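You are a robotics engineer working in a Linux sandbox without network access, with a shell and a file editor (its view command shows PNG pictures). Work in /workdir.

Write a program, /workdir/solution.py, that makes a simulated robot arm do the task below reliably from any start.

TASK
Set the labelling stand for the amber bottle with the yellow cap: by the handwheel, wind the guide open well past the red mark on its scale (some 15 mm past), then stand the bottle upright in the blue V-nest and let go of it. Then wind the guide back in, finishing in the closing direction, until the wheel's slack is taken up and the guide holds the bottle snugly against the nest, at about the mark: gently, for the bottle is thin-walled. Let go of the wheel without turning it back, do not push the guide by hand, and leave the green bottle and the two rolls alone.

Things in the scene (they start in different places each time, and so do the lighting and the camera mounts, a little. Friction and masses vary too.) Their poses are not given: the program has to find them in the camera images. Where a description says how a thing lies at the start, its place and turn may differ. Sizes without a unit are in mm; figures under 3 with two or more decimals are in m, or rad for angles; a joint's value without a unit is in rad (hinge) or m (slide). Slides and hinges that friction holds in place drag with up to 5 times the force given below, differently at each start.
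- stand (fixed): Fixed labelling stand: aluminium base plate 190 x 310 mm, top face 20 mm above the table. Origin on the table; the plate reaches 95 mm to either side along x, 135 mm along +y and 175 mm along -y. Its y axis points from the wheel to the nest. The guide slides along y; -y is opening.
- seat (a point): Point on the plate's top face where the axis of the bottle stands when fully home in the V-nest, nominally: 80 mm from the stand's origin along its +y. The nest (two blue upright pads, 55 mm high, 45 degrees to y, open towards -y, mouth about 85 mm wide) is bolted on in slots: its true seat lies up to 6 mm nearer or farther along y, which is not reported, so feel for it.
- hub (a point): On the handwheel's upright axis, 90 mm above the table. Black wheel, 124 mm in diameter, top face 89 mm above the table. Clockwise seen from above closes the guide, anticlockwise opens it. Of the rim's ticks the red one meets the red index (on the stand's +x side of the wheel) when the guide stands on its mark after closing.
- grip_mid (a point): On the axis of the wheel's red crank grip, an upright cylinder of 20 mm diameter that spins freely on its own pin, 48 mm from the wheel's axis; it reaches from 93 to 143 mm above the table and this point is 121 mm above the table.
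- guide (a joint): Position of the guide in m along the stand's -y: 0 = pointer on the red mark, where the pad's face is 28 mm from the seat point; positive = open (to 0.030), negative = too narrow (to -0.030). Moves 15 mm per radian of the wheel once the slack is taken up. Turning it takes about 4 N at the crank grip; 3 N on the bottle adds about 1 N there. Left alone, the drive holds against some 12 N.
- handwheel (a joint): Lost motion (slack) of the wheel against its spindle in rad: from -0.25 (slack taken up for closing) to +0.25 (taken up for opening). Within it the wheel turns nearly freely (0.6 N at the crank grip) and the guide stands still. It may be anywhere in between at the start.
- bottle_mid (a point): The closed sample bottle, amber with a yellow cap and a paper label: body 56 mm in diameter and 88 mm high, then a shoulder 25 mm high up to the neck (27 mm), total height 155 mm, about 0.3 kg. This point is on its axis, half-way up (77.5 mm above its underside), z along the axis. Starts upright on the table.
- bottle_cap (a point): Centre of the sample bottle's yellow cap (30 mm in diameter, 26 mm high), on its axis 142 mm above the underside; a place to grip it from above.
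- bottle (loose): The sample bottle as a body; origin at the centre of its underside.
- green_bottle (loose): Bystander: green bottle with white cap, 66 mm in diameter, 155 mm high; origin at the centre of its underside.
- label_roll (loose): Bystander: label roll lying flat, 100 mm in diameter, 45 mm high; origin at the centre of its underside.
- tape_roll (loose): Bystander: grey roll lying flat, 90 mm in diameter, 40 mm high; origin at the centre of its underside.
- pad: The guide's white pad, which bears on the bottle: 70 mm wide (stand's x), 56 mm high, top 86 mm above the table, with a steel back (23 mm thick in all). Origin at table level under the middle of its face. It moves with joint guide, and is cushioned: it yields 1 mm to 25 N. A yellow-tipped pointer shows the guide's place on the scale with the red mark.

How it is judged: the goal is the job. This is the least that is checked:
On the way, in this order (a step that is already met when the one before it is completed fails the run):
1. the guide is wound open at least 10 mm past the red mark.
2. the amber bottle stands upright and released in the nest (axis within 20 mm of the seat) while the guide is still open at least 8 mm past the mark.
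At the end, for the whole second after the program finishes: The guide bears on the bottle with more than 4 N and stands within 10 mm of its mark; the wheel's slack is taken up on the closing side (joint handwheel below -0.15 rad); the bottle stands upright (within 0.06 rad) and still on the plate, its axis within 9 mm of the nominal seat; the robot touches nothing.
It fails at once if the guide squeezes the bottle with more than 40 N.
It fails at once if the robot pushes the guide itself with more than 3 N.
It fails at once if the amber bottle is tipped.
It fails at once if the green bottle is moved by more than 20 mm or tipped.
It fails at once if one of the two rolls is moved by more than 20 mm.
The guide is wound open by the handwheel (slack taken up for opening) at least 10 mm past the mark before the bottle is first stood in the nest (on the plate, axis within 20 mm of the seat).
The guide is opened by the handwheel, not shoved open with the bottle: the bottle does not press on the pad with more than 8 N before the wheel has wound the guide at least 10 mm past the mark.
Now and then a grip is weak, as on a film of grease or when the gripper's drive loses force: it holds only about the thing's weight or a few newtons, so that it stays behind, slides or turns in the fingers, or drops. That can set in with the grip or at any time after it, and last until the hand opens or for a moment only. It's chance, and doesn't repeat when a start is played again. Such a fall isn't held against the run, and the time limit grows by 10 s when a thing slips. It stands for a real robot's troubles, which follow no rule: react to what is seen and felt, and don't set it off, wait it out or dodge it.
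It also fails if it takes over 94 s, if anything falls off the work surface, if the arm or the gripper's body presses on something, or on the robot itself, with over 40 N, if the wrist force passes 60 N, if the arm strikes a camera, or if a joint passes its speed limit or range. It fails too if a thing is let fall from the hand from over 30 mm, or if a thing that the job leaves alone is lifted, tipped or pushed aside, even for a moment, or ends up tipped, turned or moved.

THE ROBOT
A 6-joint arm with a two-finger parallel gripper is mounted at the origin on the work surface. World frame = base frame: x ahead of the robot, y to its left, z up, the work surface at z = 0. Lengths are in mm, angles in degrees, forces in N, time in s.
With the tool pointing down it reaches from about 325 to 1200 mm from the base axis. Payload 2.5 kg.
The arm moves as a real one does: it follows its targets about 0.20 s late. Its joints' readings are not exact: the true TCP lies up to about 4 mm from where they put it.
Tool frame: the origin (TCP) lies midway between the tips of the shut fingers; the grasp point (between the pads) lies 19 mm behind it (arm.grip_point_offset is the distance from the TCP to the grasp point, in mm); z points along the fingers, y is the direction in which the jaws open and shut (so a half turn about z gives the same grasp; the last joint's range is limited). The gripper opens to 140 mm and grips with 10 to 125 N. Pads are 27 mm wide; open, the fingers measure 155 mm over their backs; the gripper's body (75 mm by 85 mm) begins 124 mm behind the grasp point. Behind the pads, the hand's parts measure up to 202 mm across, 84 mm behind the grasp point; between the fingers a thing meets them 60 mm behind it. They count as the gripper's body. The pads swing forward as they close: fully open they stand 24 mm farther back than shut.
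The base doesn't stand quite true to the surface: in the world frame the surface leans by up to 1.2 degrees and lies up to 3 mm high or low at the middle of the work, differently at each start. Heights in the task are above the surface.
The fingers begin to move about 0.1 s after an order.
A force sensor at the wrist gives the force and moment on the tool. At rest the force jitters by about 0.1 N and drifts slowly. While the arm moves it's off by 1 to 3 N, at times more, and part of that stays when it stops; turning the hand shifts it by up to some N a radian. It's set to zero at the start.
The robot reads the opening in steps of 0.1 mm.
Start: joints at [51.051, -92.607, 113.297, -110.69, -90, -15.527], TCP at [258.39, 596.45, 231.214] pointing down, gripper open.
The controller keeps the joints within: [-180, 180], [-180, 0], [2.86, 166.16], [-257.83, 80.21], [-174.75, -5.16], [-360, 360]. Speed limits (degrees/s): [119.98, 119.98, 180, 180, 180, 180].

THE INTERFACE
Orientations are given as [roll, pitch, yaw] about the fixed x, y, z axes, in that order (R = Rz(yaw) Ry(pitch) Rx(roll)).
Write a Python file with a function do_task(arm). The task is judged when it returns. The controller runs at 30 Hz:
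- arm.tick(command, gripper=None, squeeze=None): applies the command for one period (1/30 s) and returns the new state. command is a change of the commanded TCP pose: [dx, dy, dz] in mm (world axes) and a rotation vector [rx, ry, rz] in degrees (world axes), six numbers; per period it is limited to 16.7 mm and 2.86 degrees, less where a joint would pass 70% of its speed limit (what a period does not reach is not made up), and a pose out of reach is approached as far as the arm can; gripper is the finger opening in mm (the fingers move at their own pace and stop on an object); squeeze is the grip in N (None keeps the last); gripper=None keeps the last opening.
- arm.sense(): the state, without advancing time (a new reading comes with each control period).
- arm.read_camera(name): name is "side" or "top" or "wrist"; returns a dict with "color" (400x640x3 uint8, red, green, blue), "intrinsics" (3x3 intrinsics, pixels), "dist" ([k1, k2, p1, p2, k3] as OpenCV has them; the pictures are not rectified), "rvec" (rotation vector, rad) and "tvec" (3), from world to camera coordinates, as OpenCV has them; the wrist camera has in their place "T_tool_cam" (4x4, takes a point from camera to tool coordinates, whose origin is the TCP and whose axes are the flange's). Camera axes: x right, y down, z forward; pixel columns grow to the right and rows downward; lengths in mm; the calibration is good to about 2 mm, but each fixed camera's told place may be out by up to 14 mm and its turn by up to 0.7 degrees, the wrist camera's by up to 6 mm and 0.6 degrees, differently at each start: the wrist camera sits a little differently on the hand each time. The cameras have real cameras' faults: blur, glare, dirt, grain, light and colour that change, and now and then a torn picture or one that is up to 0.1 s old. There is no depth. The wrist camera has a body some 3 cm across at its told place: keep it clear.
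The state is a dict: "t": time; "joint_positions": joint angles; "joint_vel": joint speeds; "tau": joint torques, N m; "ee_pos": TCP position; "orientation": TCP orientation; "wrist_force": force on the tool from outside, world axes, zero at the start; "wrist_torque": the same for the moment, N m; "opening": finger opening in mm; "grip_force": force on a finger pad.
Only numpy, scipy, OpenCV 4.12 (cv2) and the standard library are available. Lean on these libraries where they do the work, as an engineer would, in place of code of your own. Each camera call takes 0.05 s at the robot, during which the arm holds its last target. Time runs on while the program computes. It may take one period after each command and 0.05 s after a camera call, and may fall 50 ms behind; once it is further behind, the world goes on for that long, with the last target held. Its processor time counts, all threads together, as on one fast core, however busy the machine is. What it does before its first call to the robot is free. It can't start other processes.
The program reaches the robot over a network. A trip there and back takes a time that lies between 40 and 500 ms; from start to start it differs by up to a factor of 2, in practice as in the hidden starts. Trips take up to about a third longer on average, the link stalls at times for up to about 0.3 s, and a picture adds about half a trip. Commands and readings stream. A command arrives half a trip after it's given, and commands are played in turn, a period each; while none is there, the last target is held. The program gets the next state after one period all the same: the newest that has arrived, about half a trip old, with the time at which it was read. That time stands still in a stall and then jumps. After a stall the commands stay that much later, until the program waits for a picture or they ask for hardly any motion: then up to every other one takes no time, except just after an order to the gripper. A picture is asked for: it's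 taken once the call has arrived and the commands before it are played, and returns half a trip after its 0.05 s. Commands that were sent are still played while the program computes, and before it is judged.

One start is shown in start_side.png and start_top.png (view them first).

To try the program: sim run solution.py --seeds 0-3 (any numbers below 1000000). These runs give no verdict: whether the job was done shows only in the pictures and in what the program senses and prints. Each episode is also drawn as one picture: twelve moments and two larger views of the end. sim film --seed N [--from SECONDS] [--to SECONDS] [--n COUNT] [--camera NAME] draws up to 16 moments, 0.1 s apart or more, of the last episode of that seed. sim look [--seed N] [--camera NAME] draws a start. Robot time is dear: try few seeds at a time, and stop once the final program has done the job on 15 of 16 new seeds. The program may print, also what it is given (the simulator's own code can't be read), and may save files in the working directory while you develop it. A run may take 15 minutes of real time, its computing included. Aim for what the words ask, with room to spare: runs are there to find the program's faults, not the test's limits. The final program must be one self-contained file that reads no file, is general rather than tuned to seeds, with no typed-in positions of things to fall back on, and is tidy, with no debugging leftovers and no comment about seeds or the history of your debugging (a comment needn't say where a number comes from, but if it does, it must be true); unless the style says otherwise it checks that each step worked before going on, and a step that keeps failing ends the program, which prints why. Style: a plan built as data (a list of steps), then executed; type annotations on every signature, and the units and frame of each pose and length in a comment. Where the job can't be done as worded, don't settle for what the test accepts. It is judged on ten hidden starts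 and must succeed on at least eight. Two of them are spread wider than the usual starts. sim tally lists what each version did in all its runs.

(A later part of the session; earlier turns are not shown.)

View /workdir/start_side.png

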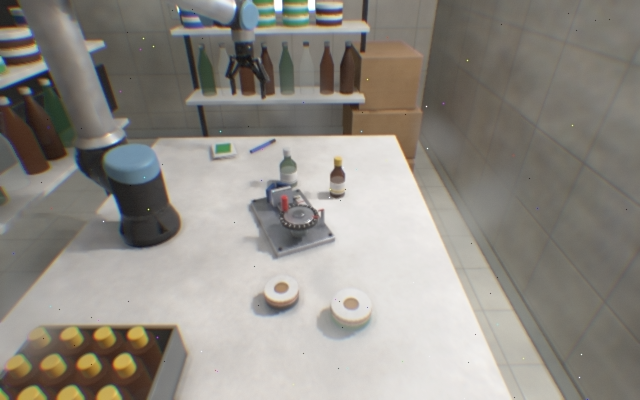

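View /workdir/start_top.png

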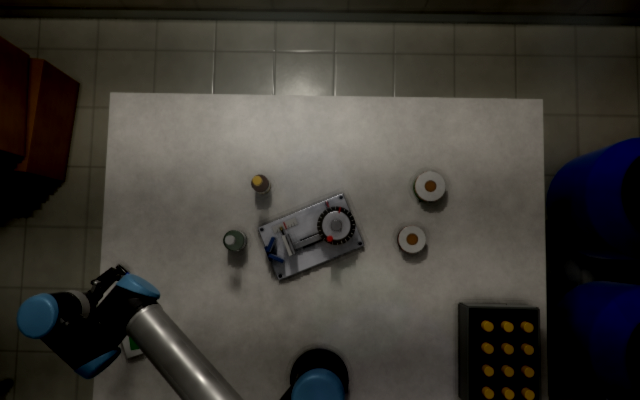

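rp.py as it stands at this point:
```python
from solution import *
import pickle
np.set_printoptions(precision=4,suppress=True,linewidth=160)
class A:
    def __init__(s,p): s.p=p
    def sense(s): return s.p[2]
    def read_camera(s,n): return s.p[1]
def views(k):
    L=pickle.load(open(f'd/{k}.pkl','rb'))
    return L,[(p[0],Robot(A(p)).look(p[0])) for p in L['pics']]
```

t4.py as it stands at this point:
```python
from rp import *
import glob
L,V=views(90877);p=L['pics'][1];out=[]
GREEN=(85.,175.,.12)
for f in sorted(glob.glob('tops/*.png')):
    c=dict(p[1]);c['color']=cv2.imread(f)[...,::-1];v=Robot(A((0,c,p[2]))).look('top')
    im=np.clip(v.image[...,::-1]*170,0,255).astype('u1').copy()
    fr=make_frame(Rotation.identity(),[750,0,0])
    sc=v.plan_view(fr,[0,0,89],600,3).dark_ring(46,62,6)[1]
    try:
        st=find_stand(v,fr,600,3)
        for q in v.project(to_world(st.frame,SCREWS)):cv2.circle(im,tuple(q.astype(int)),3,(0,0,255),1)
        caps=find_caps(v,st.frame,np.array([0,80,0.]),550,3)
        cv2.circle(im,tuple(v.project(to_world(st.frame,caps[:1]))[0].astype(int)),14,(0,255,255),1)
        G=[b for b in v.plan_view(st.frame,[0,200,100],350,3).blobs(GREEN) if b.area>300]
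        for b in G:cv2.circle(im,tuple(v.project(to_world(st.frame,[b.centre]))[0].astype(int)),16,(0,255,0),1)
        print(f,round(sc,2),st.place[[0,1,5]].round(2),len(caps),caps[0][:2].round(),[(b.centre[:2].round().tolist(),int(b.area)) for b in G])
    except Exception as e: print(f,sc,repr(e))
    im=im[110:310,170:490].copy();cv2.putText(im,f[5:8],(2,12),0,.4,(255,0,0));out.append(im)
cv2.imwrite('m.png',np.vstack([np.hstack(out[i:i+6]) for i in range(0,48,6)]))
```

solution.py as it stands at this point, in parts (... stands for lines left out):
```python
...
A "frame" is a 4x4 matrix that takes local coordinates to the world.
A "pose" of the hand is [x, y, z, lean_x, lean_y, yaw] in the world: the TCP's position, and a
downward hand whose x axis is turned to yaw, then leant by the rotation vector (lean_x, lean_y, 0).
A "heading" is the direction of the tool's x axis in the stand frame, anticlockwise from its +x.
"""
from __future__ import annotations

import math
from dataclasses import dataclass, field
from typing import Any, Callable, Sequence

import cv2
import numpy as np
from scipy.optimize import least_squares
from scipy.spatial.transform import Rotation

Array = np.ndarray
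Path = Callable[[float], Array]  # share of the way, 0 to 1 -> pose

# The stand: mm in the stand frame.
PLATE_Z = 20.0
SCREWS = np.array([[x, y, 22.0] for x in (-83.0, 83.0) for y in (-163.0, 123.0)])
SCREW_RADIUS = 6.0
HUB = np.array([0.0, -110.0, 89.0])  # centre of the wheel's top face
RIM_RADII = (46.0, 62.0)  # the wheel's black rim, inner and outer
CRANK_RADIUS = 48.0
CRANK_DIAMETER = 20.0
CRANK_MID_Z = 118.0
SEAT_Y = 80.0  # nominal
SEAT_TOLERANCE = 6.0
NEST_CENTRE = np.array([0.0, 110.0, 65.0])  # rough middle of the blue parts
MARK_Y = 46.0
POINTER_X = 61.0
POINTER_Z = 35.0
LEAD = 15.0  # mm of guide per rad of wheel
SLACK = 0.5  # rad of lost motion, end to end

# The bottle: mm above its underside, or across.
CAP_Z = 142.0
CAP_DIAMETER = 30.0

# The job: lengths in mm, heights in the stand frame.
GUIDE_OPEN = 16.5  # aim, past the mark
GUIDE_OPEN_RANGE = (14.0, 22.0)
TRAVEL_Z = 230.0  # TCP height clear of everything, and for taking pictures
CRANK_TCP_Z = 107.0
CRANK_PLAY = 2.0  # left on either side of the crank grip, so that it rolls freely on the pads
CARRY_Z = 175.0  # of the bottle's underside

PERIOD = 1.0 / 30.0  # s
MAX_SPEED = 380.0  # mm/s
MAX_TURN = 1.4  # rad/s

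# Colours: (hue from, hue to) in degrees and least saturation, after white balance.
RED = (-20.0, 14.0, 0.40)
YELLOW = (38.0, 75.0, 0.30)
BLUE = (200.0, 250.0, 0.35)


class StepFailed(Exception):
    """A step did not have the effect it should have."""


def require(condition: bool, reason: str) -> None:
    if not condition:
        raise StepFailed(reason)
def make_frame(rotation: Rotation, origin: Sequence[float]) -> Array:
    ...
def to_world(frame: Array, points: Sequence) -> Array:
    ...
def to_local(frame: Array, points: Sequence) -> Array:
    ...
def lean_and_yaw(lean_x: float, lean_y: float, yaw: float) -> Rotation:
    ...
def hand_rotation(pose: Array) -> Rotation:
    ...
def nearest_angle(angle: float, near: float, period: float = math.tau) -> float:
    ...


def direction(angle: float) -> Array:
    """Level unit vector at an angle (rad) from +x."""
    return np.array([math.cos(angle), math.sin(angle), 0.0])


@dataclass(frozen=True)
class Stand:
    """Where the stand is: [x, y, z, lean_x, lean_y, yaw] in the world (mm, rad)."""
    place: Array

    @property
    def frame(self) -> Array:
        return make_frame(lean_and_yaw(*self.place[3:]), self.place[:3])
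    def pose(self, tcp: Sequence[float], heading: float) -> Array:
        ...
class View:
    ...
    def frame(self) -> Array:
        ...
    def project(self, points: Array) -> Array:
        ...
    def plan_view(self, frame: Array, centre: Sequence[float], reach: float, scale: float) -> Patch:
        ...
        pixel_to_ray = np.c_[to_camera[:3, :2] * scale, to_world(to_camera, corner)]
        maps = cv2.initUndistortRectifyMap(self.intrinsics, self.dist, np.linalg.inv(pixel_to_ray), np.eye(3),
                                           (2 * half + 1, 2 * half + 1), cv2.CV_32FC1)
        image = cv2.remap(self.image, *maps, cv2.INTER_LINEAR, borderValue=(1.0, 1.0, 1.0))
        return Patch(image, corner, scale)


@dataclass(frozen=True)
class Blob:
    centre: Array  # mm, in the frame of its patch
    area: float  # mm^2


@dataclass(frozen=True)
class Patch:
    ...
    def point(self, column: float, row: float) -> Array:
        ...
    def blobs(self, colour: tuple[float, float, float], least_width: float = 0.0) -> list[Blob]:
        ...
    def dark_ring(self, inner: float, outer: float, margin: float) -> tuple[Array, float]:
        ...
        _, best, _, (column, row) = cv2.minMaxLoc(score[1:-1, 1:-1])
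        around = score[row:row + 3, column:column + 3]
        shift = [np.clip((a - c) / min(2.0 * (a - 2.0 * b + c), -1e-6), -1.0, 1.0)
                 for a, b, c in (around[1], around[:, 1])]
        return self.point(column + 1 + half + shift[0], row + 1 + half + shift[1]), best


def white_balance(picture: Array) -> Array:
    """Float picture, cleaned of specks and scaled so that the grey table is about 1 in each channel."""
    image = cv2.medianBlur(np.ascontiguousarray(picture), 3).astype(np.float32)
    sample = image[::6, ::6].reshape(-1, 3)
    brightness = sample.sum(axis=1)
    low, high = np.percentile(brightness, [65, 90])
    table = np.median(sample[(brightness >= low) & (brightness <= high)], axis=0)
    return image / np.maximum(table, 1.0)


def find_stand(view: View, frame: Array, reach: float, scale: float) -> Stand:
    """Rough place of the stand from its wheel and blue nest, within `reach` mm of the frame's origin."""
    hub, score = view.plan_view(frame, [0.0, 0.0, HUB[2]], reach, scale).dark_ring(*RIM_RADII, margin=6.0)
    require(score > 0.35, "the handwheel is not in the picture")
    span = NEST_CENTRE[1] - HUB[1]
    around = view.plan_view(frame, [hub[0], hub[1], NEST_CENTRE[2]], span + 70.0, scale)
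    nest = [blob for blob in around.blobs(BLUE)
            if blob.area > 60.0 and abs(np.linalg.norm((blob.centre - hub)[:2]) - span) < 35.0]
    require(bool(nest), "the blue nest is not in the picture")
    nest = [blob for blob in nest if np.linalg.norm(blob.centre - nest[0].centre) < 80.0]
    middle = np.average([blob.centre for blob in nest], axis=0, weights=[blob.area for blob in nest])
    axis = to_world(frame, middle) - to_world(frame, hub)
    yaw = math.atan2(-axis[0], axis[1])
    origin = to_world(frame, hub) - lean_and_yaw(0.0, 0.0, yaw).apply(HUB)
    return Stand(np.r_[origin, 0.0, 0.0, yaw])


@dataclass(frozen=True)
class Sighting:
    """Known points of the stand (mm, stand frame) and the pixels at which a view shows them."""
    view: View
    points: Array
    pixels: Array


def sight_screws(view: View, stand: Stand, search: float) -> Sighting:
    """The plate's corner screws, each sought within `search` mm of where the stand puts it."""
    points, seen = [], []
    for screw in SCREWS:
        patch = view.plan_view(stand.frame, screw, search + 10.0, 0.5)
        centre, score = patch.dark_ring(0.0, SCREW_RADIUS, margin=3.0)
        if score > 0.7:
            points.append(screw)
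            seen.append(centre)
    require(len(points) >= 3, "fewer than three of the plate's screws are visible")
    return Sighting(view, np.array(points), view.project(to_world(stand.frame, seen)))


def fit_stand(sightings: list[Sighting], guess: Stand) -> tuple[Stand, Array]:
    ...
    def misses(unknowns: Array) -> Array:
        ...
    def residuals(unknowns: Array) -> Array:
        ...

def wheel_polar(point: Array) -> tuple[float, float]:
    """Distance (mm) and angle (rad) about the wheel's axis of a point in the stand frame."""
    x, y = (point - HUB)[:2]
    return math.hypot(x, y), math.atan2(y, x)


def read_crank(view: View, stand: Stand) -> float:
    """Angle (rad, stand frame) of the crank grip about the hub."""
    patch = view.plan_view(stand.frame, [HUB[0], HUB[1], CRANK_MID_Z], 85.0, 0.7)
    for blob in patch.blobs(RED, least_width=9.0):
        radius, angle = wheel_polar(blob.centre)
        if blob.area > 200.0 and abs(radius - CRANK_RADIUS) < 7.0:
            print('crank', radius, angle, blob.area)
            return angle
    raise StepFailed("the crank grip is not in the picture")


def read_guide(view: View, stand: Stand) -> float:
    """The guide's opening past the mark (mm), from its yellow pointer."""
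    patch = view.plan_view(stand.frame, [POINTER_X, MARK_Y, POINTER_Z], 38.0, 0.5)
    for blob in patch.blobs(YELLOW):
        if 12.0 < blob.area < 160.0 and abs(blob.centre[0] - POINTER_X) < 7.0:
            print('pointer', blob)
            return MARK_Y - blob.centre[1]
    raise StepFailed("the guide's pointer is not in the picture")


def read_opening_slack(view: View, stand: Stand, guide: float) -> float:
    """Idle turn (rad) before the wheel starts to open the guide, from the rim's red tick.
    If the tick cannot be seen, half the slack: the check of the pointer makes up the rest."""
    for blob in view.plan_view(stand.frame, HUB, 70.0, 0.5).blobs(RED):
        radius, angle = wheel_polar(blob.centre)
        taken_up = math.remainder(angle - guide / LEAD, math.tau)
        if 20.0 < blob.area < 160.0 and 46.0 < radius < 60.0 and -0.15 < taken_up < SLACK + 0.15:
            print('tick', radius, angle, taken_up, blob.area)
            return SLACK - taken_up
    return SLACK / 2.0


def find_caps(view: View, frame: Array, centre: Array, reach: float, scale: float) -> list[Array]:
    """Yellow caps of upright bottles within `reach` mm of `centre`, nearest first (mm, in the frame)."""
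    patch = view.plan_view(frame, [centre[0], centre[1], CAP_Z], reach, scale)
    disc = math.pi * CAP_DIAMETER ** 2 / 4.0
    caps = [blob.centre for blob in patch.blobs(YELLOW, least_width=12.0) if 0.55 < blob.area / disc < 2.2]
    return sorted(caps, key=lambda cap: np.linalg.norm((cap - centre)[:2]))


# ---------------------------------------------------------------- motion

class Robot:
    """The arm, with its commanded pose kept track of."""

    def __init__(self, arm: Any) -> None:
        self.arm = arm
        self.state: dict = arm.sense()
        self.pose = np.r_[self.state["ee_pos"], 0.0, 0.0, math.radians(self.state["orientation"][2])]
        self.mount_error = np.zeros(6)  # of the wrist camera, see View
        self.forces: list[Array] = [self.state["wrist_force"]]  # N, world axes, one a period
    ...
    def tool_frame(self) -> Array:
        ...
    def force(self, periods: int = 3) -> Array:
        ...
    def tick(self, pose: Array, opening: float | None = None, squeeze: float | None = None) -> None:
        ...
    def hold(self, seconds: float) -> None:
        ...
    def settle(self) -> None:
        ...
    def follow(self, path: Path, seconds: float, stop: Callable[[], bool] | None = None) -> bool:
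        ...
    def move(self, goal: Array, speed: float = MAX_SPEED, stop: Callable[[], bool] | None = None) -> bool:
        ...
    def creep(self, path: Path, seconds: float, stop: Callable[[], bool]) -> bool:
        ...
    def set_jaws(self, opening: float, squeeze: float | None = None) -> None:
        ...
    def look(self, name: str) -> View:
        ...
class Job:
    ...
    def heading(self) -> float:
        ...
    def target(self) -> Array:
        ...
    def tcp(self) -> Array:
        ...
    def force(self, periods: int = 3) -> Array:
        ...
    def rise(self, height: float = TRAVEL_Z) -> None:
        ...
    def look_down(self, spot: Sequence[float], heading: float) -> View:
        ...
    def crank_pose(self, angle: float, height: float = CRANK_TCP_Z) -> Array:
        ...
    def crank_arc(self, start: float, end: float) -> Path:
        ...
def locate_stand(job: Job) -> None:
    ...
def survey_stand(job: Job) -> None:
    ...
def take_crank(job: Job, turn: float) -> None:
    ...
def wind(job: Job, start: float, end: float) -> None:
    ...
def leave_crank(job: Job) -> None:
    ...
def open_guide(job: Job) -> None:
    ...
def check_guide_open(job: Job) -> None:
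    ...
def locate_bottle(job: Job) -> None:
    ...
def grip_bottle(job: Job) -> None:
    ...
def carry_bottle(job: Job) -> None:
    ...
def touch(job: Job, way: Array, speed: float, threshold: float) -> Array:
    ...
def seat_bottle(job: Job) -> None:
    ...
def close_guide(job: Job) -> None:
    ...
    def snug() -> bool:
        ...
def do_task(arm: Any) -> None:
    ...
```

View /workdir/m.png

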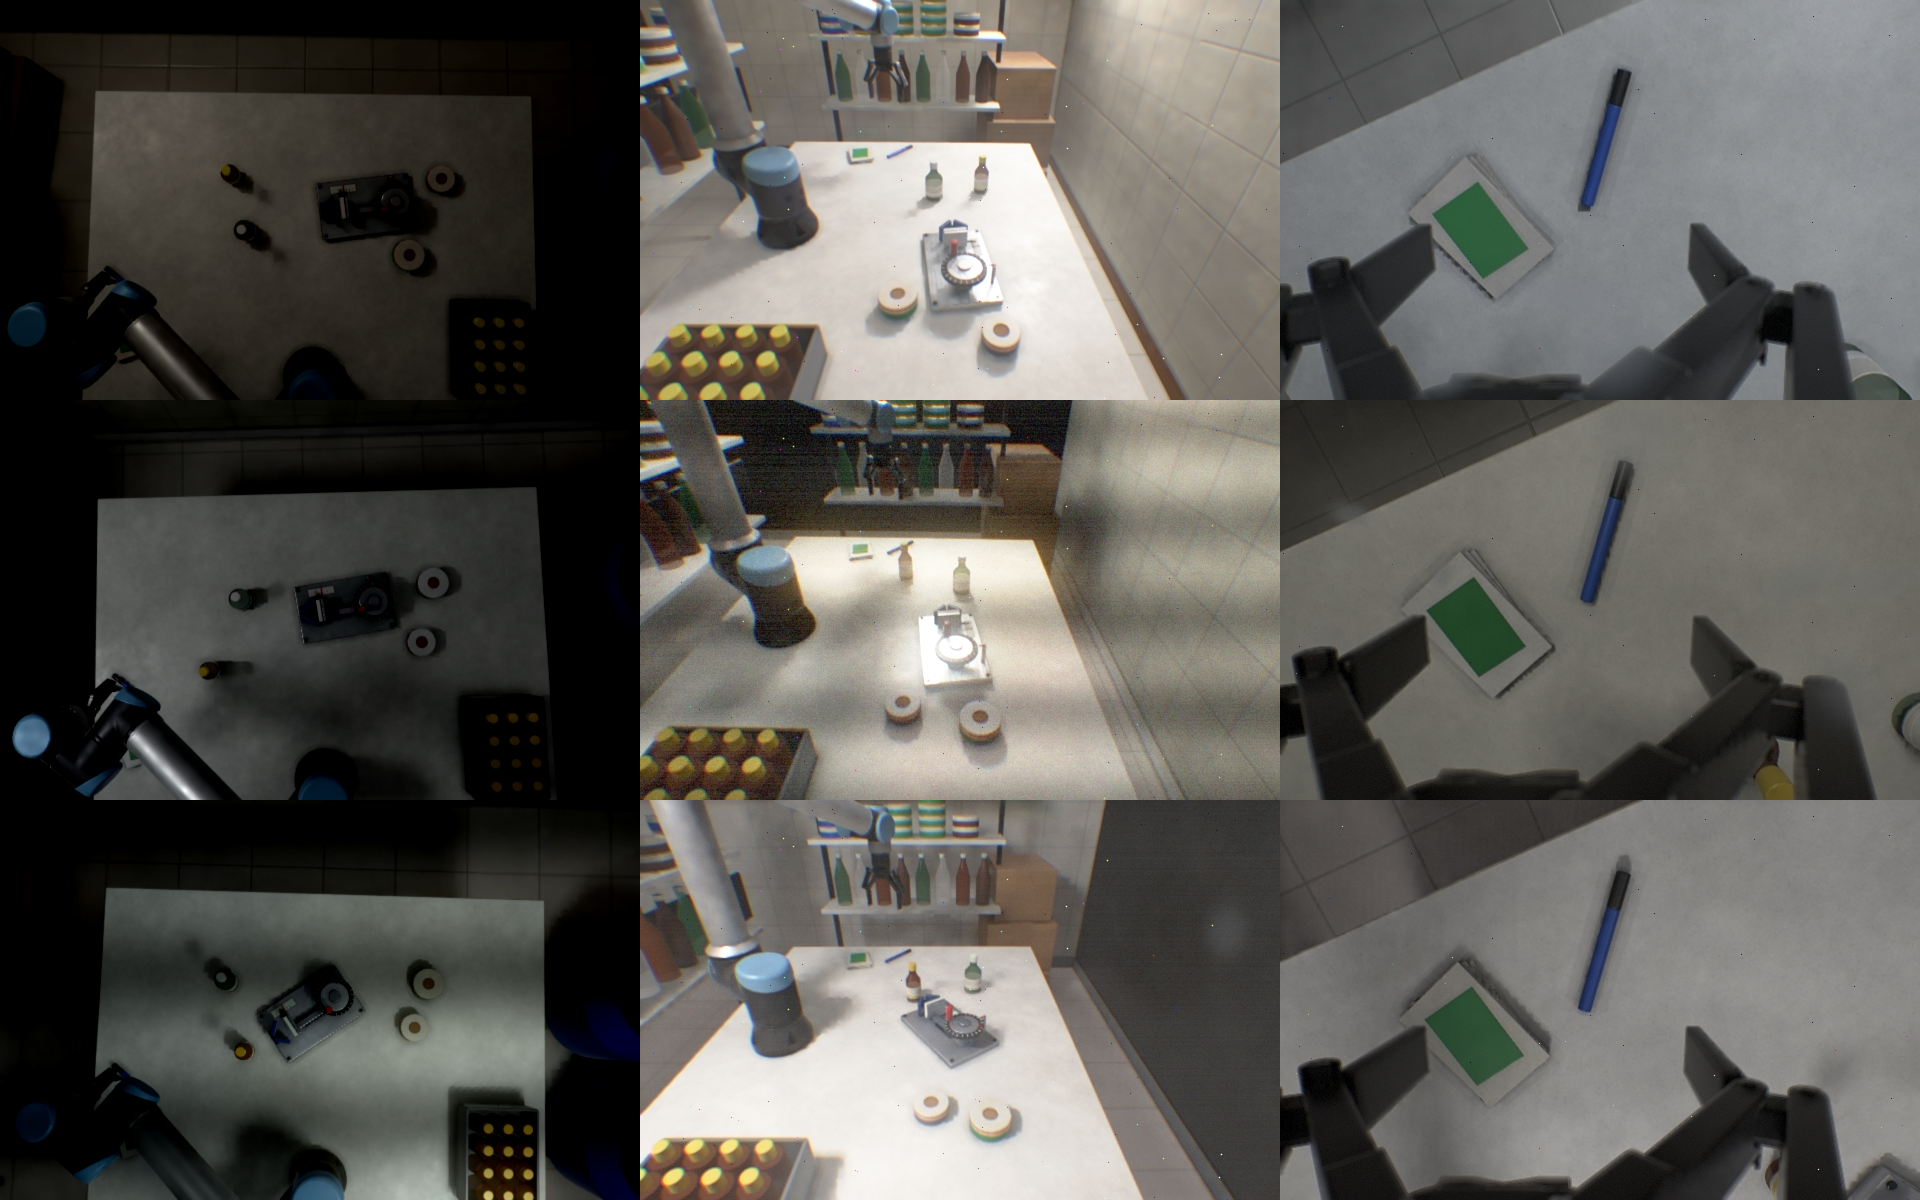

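```bash
cd /workdir; cat > ed.py <<'E'
s=open('solution.py').read()
def between(a,b,new):
    global s
    i=s.index(a); j=s.index(b,i) if b else len(s); s=s[:i]+new+s[j:]
def rep(a,b):
    global s
    assert a in s,a
    s=s.replace(a,b)
between('# The stand: mm','class StepFailed','''# The stand: mm in the stand frame.
PLATE_Z = 20.0
PLATE_CORNERS = np.array([[-95.0, -175.0], [95.0, -175.0], [95.0, 135.0], [-95.0, 135.0]])
SCREWS = np.array([[x, y, 22.0] for x in (-83.0, 83.0) for y in (-163.0, 123.0)])
SCREW_RADIUS = 6.0
HUB = np.array([0.0, -110.0, 89.0])  # centre of the wheel's top face
RIM_RADII = (46.0, 62.0)  # the wheel's black rim, inner and outer
CRANK_RADIUS = 48.0
CRANK_DIAMETER = 20.0
CRANK_SEEN_Z = 123.0  # middle of the grip's outline in a picture from above
SEAT = np.array([0.0, 80.0, PLATE_Z])  # nominal
SEAT_TOLERANCE = 6.0  # along y
POINTER_AT_MARK = np.array([61.0, 46.0, 35.0])  # the yellow tip, with the guide on its mark
LEAD = 15.0  # mm of guide per rad of wheel
SLACK = 0.5  # rad of lost motion, end to end

# The bottle: mm.
CAP_Z = 142.0  # the cap's centre above the underside
CAP_DIAMETER = 30.0

# The job: mm, heights in the stand frame.
GUIDE_OPEN = 16.5  # aim, past the mark
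GUIDE_OPEN_LEAST = 13.5
TRAVEL_Z = 230.0  # of the TCP: clear of everything, and for taking pictures
CRANK_TCP_Z = 107.0
CRANK_PLAY = 2.0  # left on either side of the crank grip, so that it rolls freely on the pads
CARRY_Z = 180.0  # of the bottle's underside: clear of the green bottle
JAWS_CLEAR = 58.0  # opening to pass over the crank grip or the cap
CAP_SQUEEZE = 25.0  # N
SNUG_TRIGGER = 2.3  # N at the crank above its drag; the arm's lag then brings the bottle to some 12 N
SNUG_RANGE = (2.5, 9.0)  # N at the crank above its drag once at rest: 8 to 29 N on the bottle

PERIOD = 1.0 / 30.0  # s
MAX_SPEED = 380.0  # mm/s
MAX_TURN = 1.4  # rad/s
CREEP_LEAD = 1.6  # mm that the command may run ahead of the arm while feeling for a contact


''')
between('@dataclass(frozen=True)\nclass Blob','def white_balance','''def redness(image: Array) -> Array:
    red, green, blue = cv2.split(image)
    return (red - np.maximum(green, blue)) / (red + 0.6)


def yellowness(image: Array) -> Array:
    red, green, blue = cv2.split(image)
    return (np.minimum(red, green) - blue - 0.5 * np.abs(red - green)) / (red + 0.6)


def edge_field(grey: Array, faint: float) -> Array:
    """Edge direction at each pixel as a doubled angle, so that it does not matter which side is darker.
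    Its length is about 1 where the gradient (per pixel) is well above `faint`."""
    smooth = cv2.GaussianBlur(grey.astype(np.float32), (0, 0), 1.0)
    gx, gy = (cv2.Sobel(smooth, cv2.CV_32F, *order, scale=0.125) for order in ((1, 0), (0, 1)))
    return np.dstack([gx * gx - gy * gy, 2.0 * gx * gy]) / (gx * gx + gy * gy + faint ** 2)[..., None]


def match_outline(edges: Array, shape: Array) -> Array:
    """How well (up to 1) the outline of a binary shape, centred on each pixel, lies along the edges."""
    template = edge_field(shape, 0.2)
    half = len(shape) // 2
    padded = cv2.copyMakeBorder(edges, half, half, half, half, cv2.BORDER_CONSTANT)
    return cv2.matchTemplate(padded, template / np.linalg.norm(template, axis=2).sum(), cv2.TM_CCORR)


@dataclass(frozen=True)
class Blob:
    centre: Array  # mm, in the frame of its patch
    area: float  # mm^2
    strength: float


@dataclass(frozen=True)
class Patch:
    """A picture laid on a level plane: columns run along x, rows along y."""
    image: Array
    corner: Array  # mm, position of pixel (0, 0)
    scale: float  # mm a pixel

    def point(self, column: float, row: float) -> Array:
        """Position (mm) of a pixel."""
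        return self.corner + [column * self.scale, row * self.scale, 0.0]

    def edges(self) -> Array:
        return edge_field(np.log(self.image.mean(axis=2) + 0.1), 0.05)

    def radii(self, reach: float) -> Array:
        """Square of pixels out to `reach` mm, each holding its distance (mm) from the middle one."""
        half = round(reach / self.scale)
        return np.hypot(*np.mgrid[-half:half + 1, -half:half + 1]) * self.scale

    def blobs(self, colour: Callable[[Array], Array], least_width: float = 0.0) -> list[Blob]:
        """Regions of a colour, without their parts narrower than `least_width` (mm), strongest first."""
        strength = cv2.GaussianBlur(colour(self.image), (0, 0), 0.7)
        strength = cv2.morphologyEx(strength, cv2.MORPH_OPEN,
                                    (self.radii(least_width / 2.0) <= least_width / 2.0).astype(np.uint8))
        strength -= np.median(strength)
        labels, _ = ndimage.label(strength > 0.08)
        found = []
        for label, box in enumerate(ndimage.find_objects(labels), start=1):
            part = np.where(labels[box] == label, strength[box], 0.0)
            rows, columns = np.nonzero(part > 0.5 * part.max())
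            found.append(Blob(self.point(box[1].start + columns.mean(), box[0].start + rows.mean()),
                              len(rows) * self.scale ** 2, float(part.max())))
        return sorted(found, key=lambda blob: -blob.strength)

    def dark_disc(self, radius: float) -> tuple[Array, float]:
        """Centre (mm) and correlation of the best dark disc of a radius (mm)."""
        template = cv2.GaussianBlur((self.radii(1.5 * radius) > radius).astype(np.float32), (0, 0), 1.0)
        score = cv2.matchTemplate(self.image.mean(axis=2), template, cv2.TM_CCOEFF_NORMED)
        _, best, _, (column, row) = cv2.minMaxLoc(score)
        half = len(template) // 2
        return self.point(column + half, row + half), best


''')
rep('import numpy as np\n','import numpy as np\nfrom scipy import ndimage\n')
between('def find_stand','@dataclass(frozen=True)\nclass Sighting','''def find_stand(view: View, frame: Array, reach: float, scale: float) -> Stand:
    """Rough place of the stand from the outlines of its wheel and plate, with the hub within
    `reach` mm of the frame's origin; `scale` is the mm a pixel to work at."""
    at_wheel = view.plan_view(frame, [0.0, 0.0, HUB[2]], reach, scale)
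    at_plate = view.plan_view(frame, [0.0, 0.0, PLATE_Z], reach, scale)
    radius = at_wheel.radii(RIM_RADII[1] + 4.0 * scale)
    wheel_score = match_outline(at_wheel.edges(), (radius > RIM_RADII[0]) & (radius < RIM_RADII[1]))
    plate_edges = at_plate.edges()
    corners = (PLATE_CORNERS - HUB[:2]) / scale  # pixels from the hub
    half = int(np.linalg.norm(corners, axis=1).max()) + 4
    candidates = []
    for turn in np.radians(np.arange(-180.0, 180.0, 4.0)):
        shape = np.zeros((2 * half + 1, 2 * half + 1), np.uint8)
        turned = corners @ lean_and_yaw(0.0, 0.0, turn).as_matrix()[:2, :2].T + half
        cv2.fillConvexPoly(shape, np.rint(turned).astype(np.int32), 1)
        _, score, _, pixel = cv2.minMaxLoc(wheel_score + match_outline(plate_edges, shape))
        candidates.append((score / 2.0, turn, pixel))
    score, turn, pixel = max(candidates)
    print('stand score', score)
    require(score > 0.25, "the stand is not in the picture")
    yaw = math.remainder(math.atan2(frame[1, 0], frame[0, 0]) + turn, math.tau)
    origin = to_world(frame, at_wheel.point(*pixel)) - lean_and_yaw(0.0, 0.0, yaw).apply(HUB)
    return Stand(np.r_[origin, 0.0, 0.0, yaw])


''')
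rep('''        patch = view.plan_view(stand.frame, screw, search + 10.0, 0.5)
        centre, score = patch.dark_ring(0.0, SCREW_RADIUS, margin=3.0)
        if score > 0.7:
            points.append(screw)
            seen.append(centre)
    require(len(points) >= 3, "fewer than three of the plate's screws are visible")
    return Sighting(view, np.array(points), view.project(to_world(stand.frame, seen)))
''','''        patch = view.plan_view(stand.frame, screw, search + 1.5 * SCREW_RADIUS, 0.25)
        centre, score = patch.dark_disc(SCREW_RADIUS)
        if score > 0.6:
            points.append(screw)
            seen.append(centre)
    for count in (4, 3):
        for chosen in map(list, itertools.combinations(range(len(points)), count)):
            known, found = np.array(points)[chosen], np.array(seen)[chosen]
            stretch = pdist(found) / pdist(known)
            if np.ptp(stretch) < 0.012 and abs(stretch.mean() - 1.0) < 0.05:
                return Sighting(view, known, view.project(to_world(stand.frame, found)))
    raise StepFailed("fewer than three of the plate's screws are visible")
''')
rep('import math\n','import itertools\nimport math\n')
rep('from scipy.spatial.transform','from scipy.spatial.distance import pdist\nfrom scipy.spatial.transform')
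between('def read_crank','# ---------------------------------------------------------------- motion','''def read_crank(view: View, stand: Stand) -> float:
    """Angle (rad, stand frame) of the crank grip about the hub."""
    patch = view.plan_view(stand.frame, [HUB[0], HUB[1], CRANK_SEEN_Z], 85.0, 0.7)
    for blob in patch.blobs(redness, least_width=9.0):
        radius, angle = wheel_polar(blob.centre)
        if blob.area > 150.0 and abs(radius - CRANK_RADIUS) < 7.0:
            print('crank', round(radius, 1), round(angle, 3), blob.area, blob.strength)
            return angle
    raise StepFailed("the crank grip is not in the picture")


def read_guide(view: View, stand: Stand) -> float:
    """The guide's opening past the mark (mm), from its yellow pointer."""
    for blob in view.plan_view(stand.frame, POINTER_AT_MARK, 38.0, 0.5).blobs(yellowness):
        across, along, _ = blob.centre - POINTER_AT_MARK
        if 15.0 < blob.area < 160.0 and abs(across) < 6.0:
            print('pointer', blob)
            return -along
    raise StepFailed("the guide's pointer is not in the picture")


def read_slack(view: View, stand: Stand, guide: float, expected: float) -> float:
    """Where the wheel stands in its slack (rad: 0 taken up for closing, SLACK for opening), from the
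    rim's red tick and the guide's opening (mm); `expected` if the tick cannot be seen."""
    for blob in view.plan_view(stand.frame, HUB, 70.0, 0.5).blobs(redness):
        radius, angle = wheel_polar(blob.centre)
        slack = math.remainder(angle - guide / LEAD, math.tau)
        if 20.0 < blob.area < 160.0 and 46.0 < radius < 60.0 and -0.15 < slack < SLACK + 0.15:
            print('tick', round(radius, 1), round(slack, 3), blob.area, blob.strength)
            return float(np.clip(slack, 0.0, SLACK))
    return expected


def find_caps(view: View, frame: Array, centre: Sequence[float], reach: float, scale: float) -> list[Blob]:
    """Lone yellow caps on the level plane through `centre` (mm, in the frame), within `reach` mm of it,
    the clearest first. Caps that stand in a group are stock in a crate."""
    blobs = view.plan_view(frame, centre, reach, scale).blobs(yellowness, least_width=12.0)
    caps = [blob for blob in blobs if 250.0 < blob.area < 1800.0 and blob.strength > 0.12]

    def lone(cap: Blob) -> bool:
        group = [other for other in caps
                 if other.strength > 0.7 * cap.strength and np.linalg.norm(other.centre - cap.centre) < 150.0]
        return len(group) < 3
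    return [cap for cap in caps if lone(cap)]


''')
open('solution.py','w').write(s)
E
python3 ed.py
cat > t4.py <<'E'
from rp import *
import glob,time
L,V=views(90877);p=L['pics'][1];out=[]
for f in sorted(glob.glob('tops/*.png')):
    c=dict(p[1]);c['color']=cv2.imread(f)[...,::-1];v=Robot(A((0,c,p[2]))).look('top')
    im=np.clip(v.image[...,::-1]*170,0,255).astype('u1').copy()
    fr=make_frame(Rotation.identity(),[750,0,0])
    try:
        t=time.process_time();st=find_stand(v,fr,560,4);t=time.process_time()-t
        for q in v.project(to_world(st.frame,SCREWS)):cv2.circle(im,tuple(q.astype(int)),3,(0,0,255),1)
        caps=find_caps(v,st.frame,np.array([0,80,142.]),650,3)
        cv2.circle(im,tuple(v.project(to_world(st.frame,[caps[0].centre]))[0].astype(int)),14,(0,255,255),1)
        print(f,round(t,2),[(b.centre[:2].round().tolist(),int(b.area),round(b.strength,2)) for b in caps])
    except Exception as e: print(f,repr(e))
    im=im[110:310,170:490].copy();cv2.putText(im,f[5:8],(2,12),0,.4,(255,0,0));out.append(im)
cv2.imwrite('m.png',np.vstack([np.hstack(out[i:i+6]) for i in range(0,48,6)]))
E
python3 t4.py | paste - -
```

View /workdir/m.png

```text
stand score 0.586506724357605	tops/100.png 0.8 [([-168.0, 176.0], 720, 0.45)]
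stand score 0.6179150938987732	tops/101.png 0.78 [([10.0, 341.0], 855, 0.4)]
stand score 0.6377871632575989	tops/102.png 0.71 [([-12.0, 358.0], 882, 0.49)]
stand score 0.6533179879188538	tops/103.png 0.75 [([-36.0, 418.0], 819, 0.43)]
stand score 0.6728137731552124	tops/104.png 0.79 [([-2.0, 265.0], 819, 0.51), ([-127.0, -349.0], 1206, 0.14)]
stand score 0.6313943862915039	tops/105.png 0.79 [([-92.0, 312.0], 747, 0.33), ([-1.0, -338.0], 711, 0.13), ([-112.0, -300.0], 711, 0.12)]
stand score 0.5921626091003418	tops/106.png 0.78 [([-151.0, 171.0], 828, 0.48), ([-8.0, -433.0], 1386, 0.14)]
stand score 0.6796233654022217	tops/107.png 0.77 [([204.0, 125.0], 792, 0.34)]
stand score 0.6667765378952026	tops/108.png 0.76 [([-59.0, 282.0], 819, 0.42), ([234.0, -143.0], 765, 0.19), ([29.0, -245.0], 774, 0.12)]
stand score 0.6518200635910034	tops/109.png 0.78 [([122.0, 348.0], 819, 0.43)]
stand score 0.594471275806427	tops/110.png 0.79 [([-34.0, 209.0], 828, 0.42), ([-36.0, -250.0], 873, 0.13)]
stand score 0.6168842315673828	tops/111.png 0.79 [([-21.0, 347.0], 648, 0.34), ([-2.0, -231.0], 738, 0.17), ([18.0, 150.0], 1116, 0.12)]
stand score 0.5623685717582703	tops/112.png 0.83 [([-158.0, 273.0], 765, 0.6), ([-395.0, 152.0], 288, 0.12)]
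stand score 0.6066138744354248	tops/113.png 0.82 [([187.0, 229.0], 711, 0.37)]
stand score 0.5613433718681335	tops/114.png 0.78 [([129.0, 415.0], 729, 0.66)]
stand score 0.6139160394668579	tops/115.png 0.76 [([10.0, 334.0], 738, 0.33), ([581.0, 460.0], 738, 0.14), ([638.0, -507.0], 1170, 0.14), ([544.0, -544.0], 1584, 0.13), ([592.0, 323.0], 531, 0.12), ([352.0, -533.0], 1467, 0.12)]
stand score 0.5723281502723694	tops/116.png 0.75 [([-573.0, -550.0], 936, 0.23), ([7.0, 202.0], 810, 0.23), ([-371.0, -545.0], 954, 0.22)]
stand score 0.6589300632476807	tops/117.png 0.73 [([-14.0, 294.0], 819, 0.37), ([-2.0, -503.0], 882, 0.14), ([460.0, -496.0], 1080, 0.12)]
stand score 0.6005048751831055	tops/118.png 0.73 [([-27.0, 247.0], 729, 0.27)]
stand score 0.6306886076927185	tops/119.png 0.76 [([-39.0, 276.0], 828, 0.39)]
stand score 0.6020128726959229	tops/120.png 0.74 [([96.0, 335.0], 891, 0.41), ([166.0, -243.0], 711, 0.15)]
stand score 0.5945984125137329	tops/121.png 0.75 [([-89.0, 437.0], 738, 0.56)]
stand score 0.6550045013427734	tops/122.png 0.77 [([11.0, 284.0], 765, 0.48), ([-217.0, -561.0], 576, 0.32), ([-644.0, 718.0], 540, 0.18)]
stand score 0.5859246253967285	tops/123.png 0.78 [([-124.0, 273.0], 810, 0.49), ([-131.0, -427.0], 945, 0.16)]
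stand score 0.6420189738273621	tops/124.png 0.73 [([184.0, 178.0], 837, 0.47)]
stand score 0.6319068670272827	tops/125.png 0.78 [([-34.0, 286.0], 756, 0.38)]
stand score 0.6176714301109314	tops/126.png 0.76 [([-150.0, 139.0], 810, 0.31)]
stand score 0.6439613103866577	tops/127.png 0.77 [([143.0, 351.0], 630, 0.35), ([-639.0, -231.0], 576, 0.26), ([-607.0, -179.0], 531, 0.25), ([-135.0, -233.0], 900, 0.12)]
stand score 0.6714237928390503	tops/128.png 0.76 [([-50.0, 233.0], 819, 0.35)]
stand score 0.607639729976654	tops/129.png 0.83 [([4.0, 232.0], 828, 0.41), ([-214.0, -265.0], 882, 0.14)]
stand score 0.5621362328529358	tops/130.png 0.85 [([94.0, 228.0], 783, 0.4)]
stand score 0.6605515480041504	tops/131.png 0.8 [([-69.0, 328.0], 873, 0.47), ([179.0, -268.0], 594, 0.13)]
stand score 0.6309517025947571	tops/132.png 0.83 [([125.0, 237.0], 846, 0.38), ([22.0, -290.0], 684, 0.13)]
stand score 0.6757717728614807	tops/133.png 0.85 [([-106.0, 456.0], 702, 0.43)]
stand score 0.612000048160553	tops/134.png 0.79 [([-97.0, 280.0], 864, 0.39), ([277.0, 726.0], 315, 0.14), ([-150.0, -315.0], 567, 0.14), ([304.0, 716.0], 288, 0.12)]
stand score 0.671859622001648	tops/135.png 0.83 [([227.0, 258.0], 837, 0.44)]
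stand score 0.696050226688385	tops/136.png 0.86 [([205.0, 322.0], 738, 0.39)]
stand score 0.6369229555130005	tops/137.png 0.79 [([67.0, 558.0], 801, 0.52), ([72.0, -271.0], 873, 0.16), ([213.0, -205.0], 900, 0.15)]
stand score 0.66008061170578	tops/138.png 0.75 [([-104.0, 330.0], 810, 0.34), ([179.0, -318.0], 711, 0.14), ([-32.0, -248.0], 639, 0.12)]
stand score 0.6200000047683716	tops/139.png 0.79 [([-401.0, 297.0], 810, 0.44), ([-42.0, -289.0], 846, 0.13)]
stand score 0.6643335819244385	tops/140.png 0.81 [([-183.0, -562.0], 603, 0.44), ([110.0, 282.0], 972, 0.38), ([217.0, -290.0], 819, 0.16), ([-7.0, -306.0], 720, 0.14)]
stand score 0.6443743705749512	tops/141.png 0.81 [([-82.0, 212.0], 702, 0.36), ([-10.0, -559.0], 747, 0.36)]
stand score 0.7119978070259094	tops/142.png 0.8 [([246.0, 413.0], 864, 0.39)]
stand score 0.6557600498199463	tops/143.png 0.8 [([-171.0, 344.0], 873, 0.55), ([149.0, -372.0], 846, 0.13), ([-103.0, -398.0], 900, 0.13), ([-36.0, 725.0], 657, 0.12)]
stand score 0.7137811183929443	tops/144.png 0.78 [([-232.0, 263.0], 720, 0.21), ([-199.0, -156.0], 1008, 0.18), ([414.0, -39.0], 531, 0.12)]
stand score 0.7244072556495667	tops/145.png 0.81 [([-269.0, -554.0], 792, 0.52), ([-292.0, 411.0], 855, 0.37)]
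stand score 0.6207985877990723	tops/146.png 0.8 [([5.0, 461.0], 765, 0.43)]
stand score 0.6551578044891357	tops/147.png 0.78 [([-249.0, 216.0], 810, 0.42), ([-85.0, -295.0], 747, 0.14), ([104.0, -266.0], 729, 0.13)]
```

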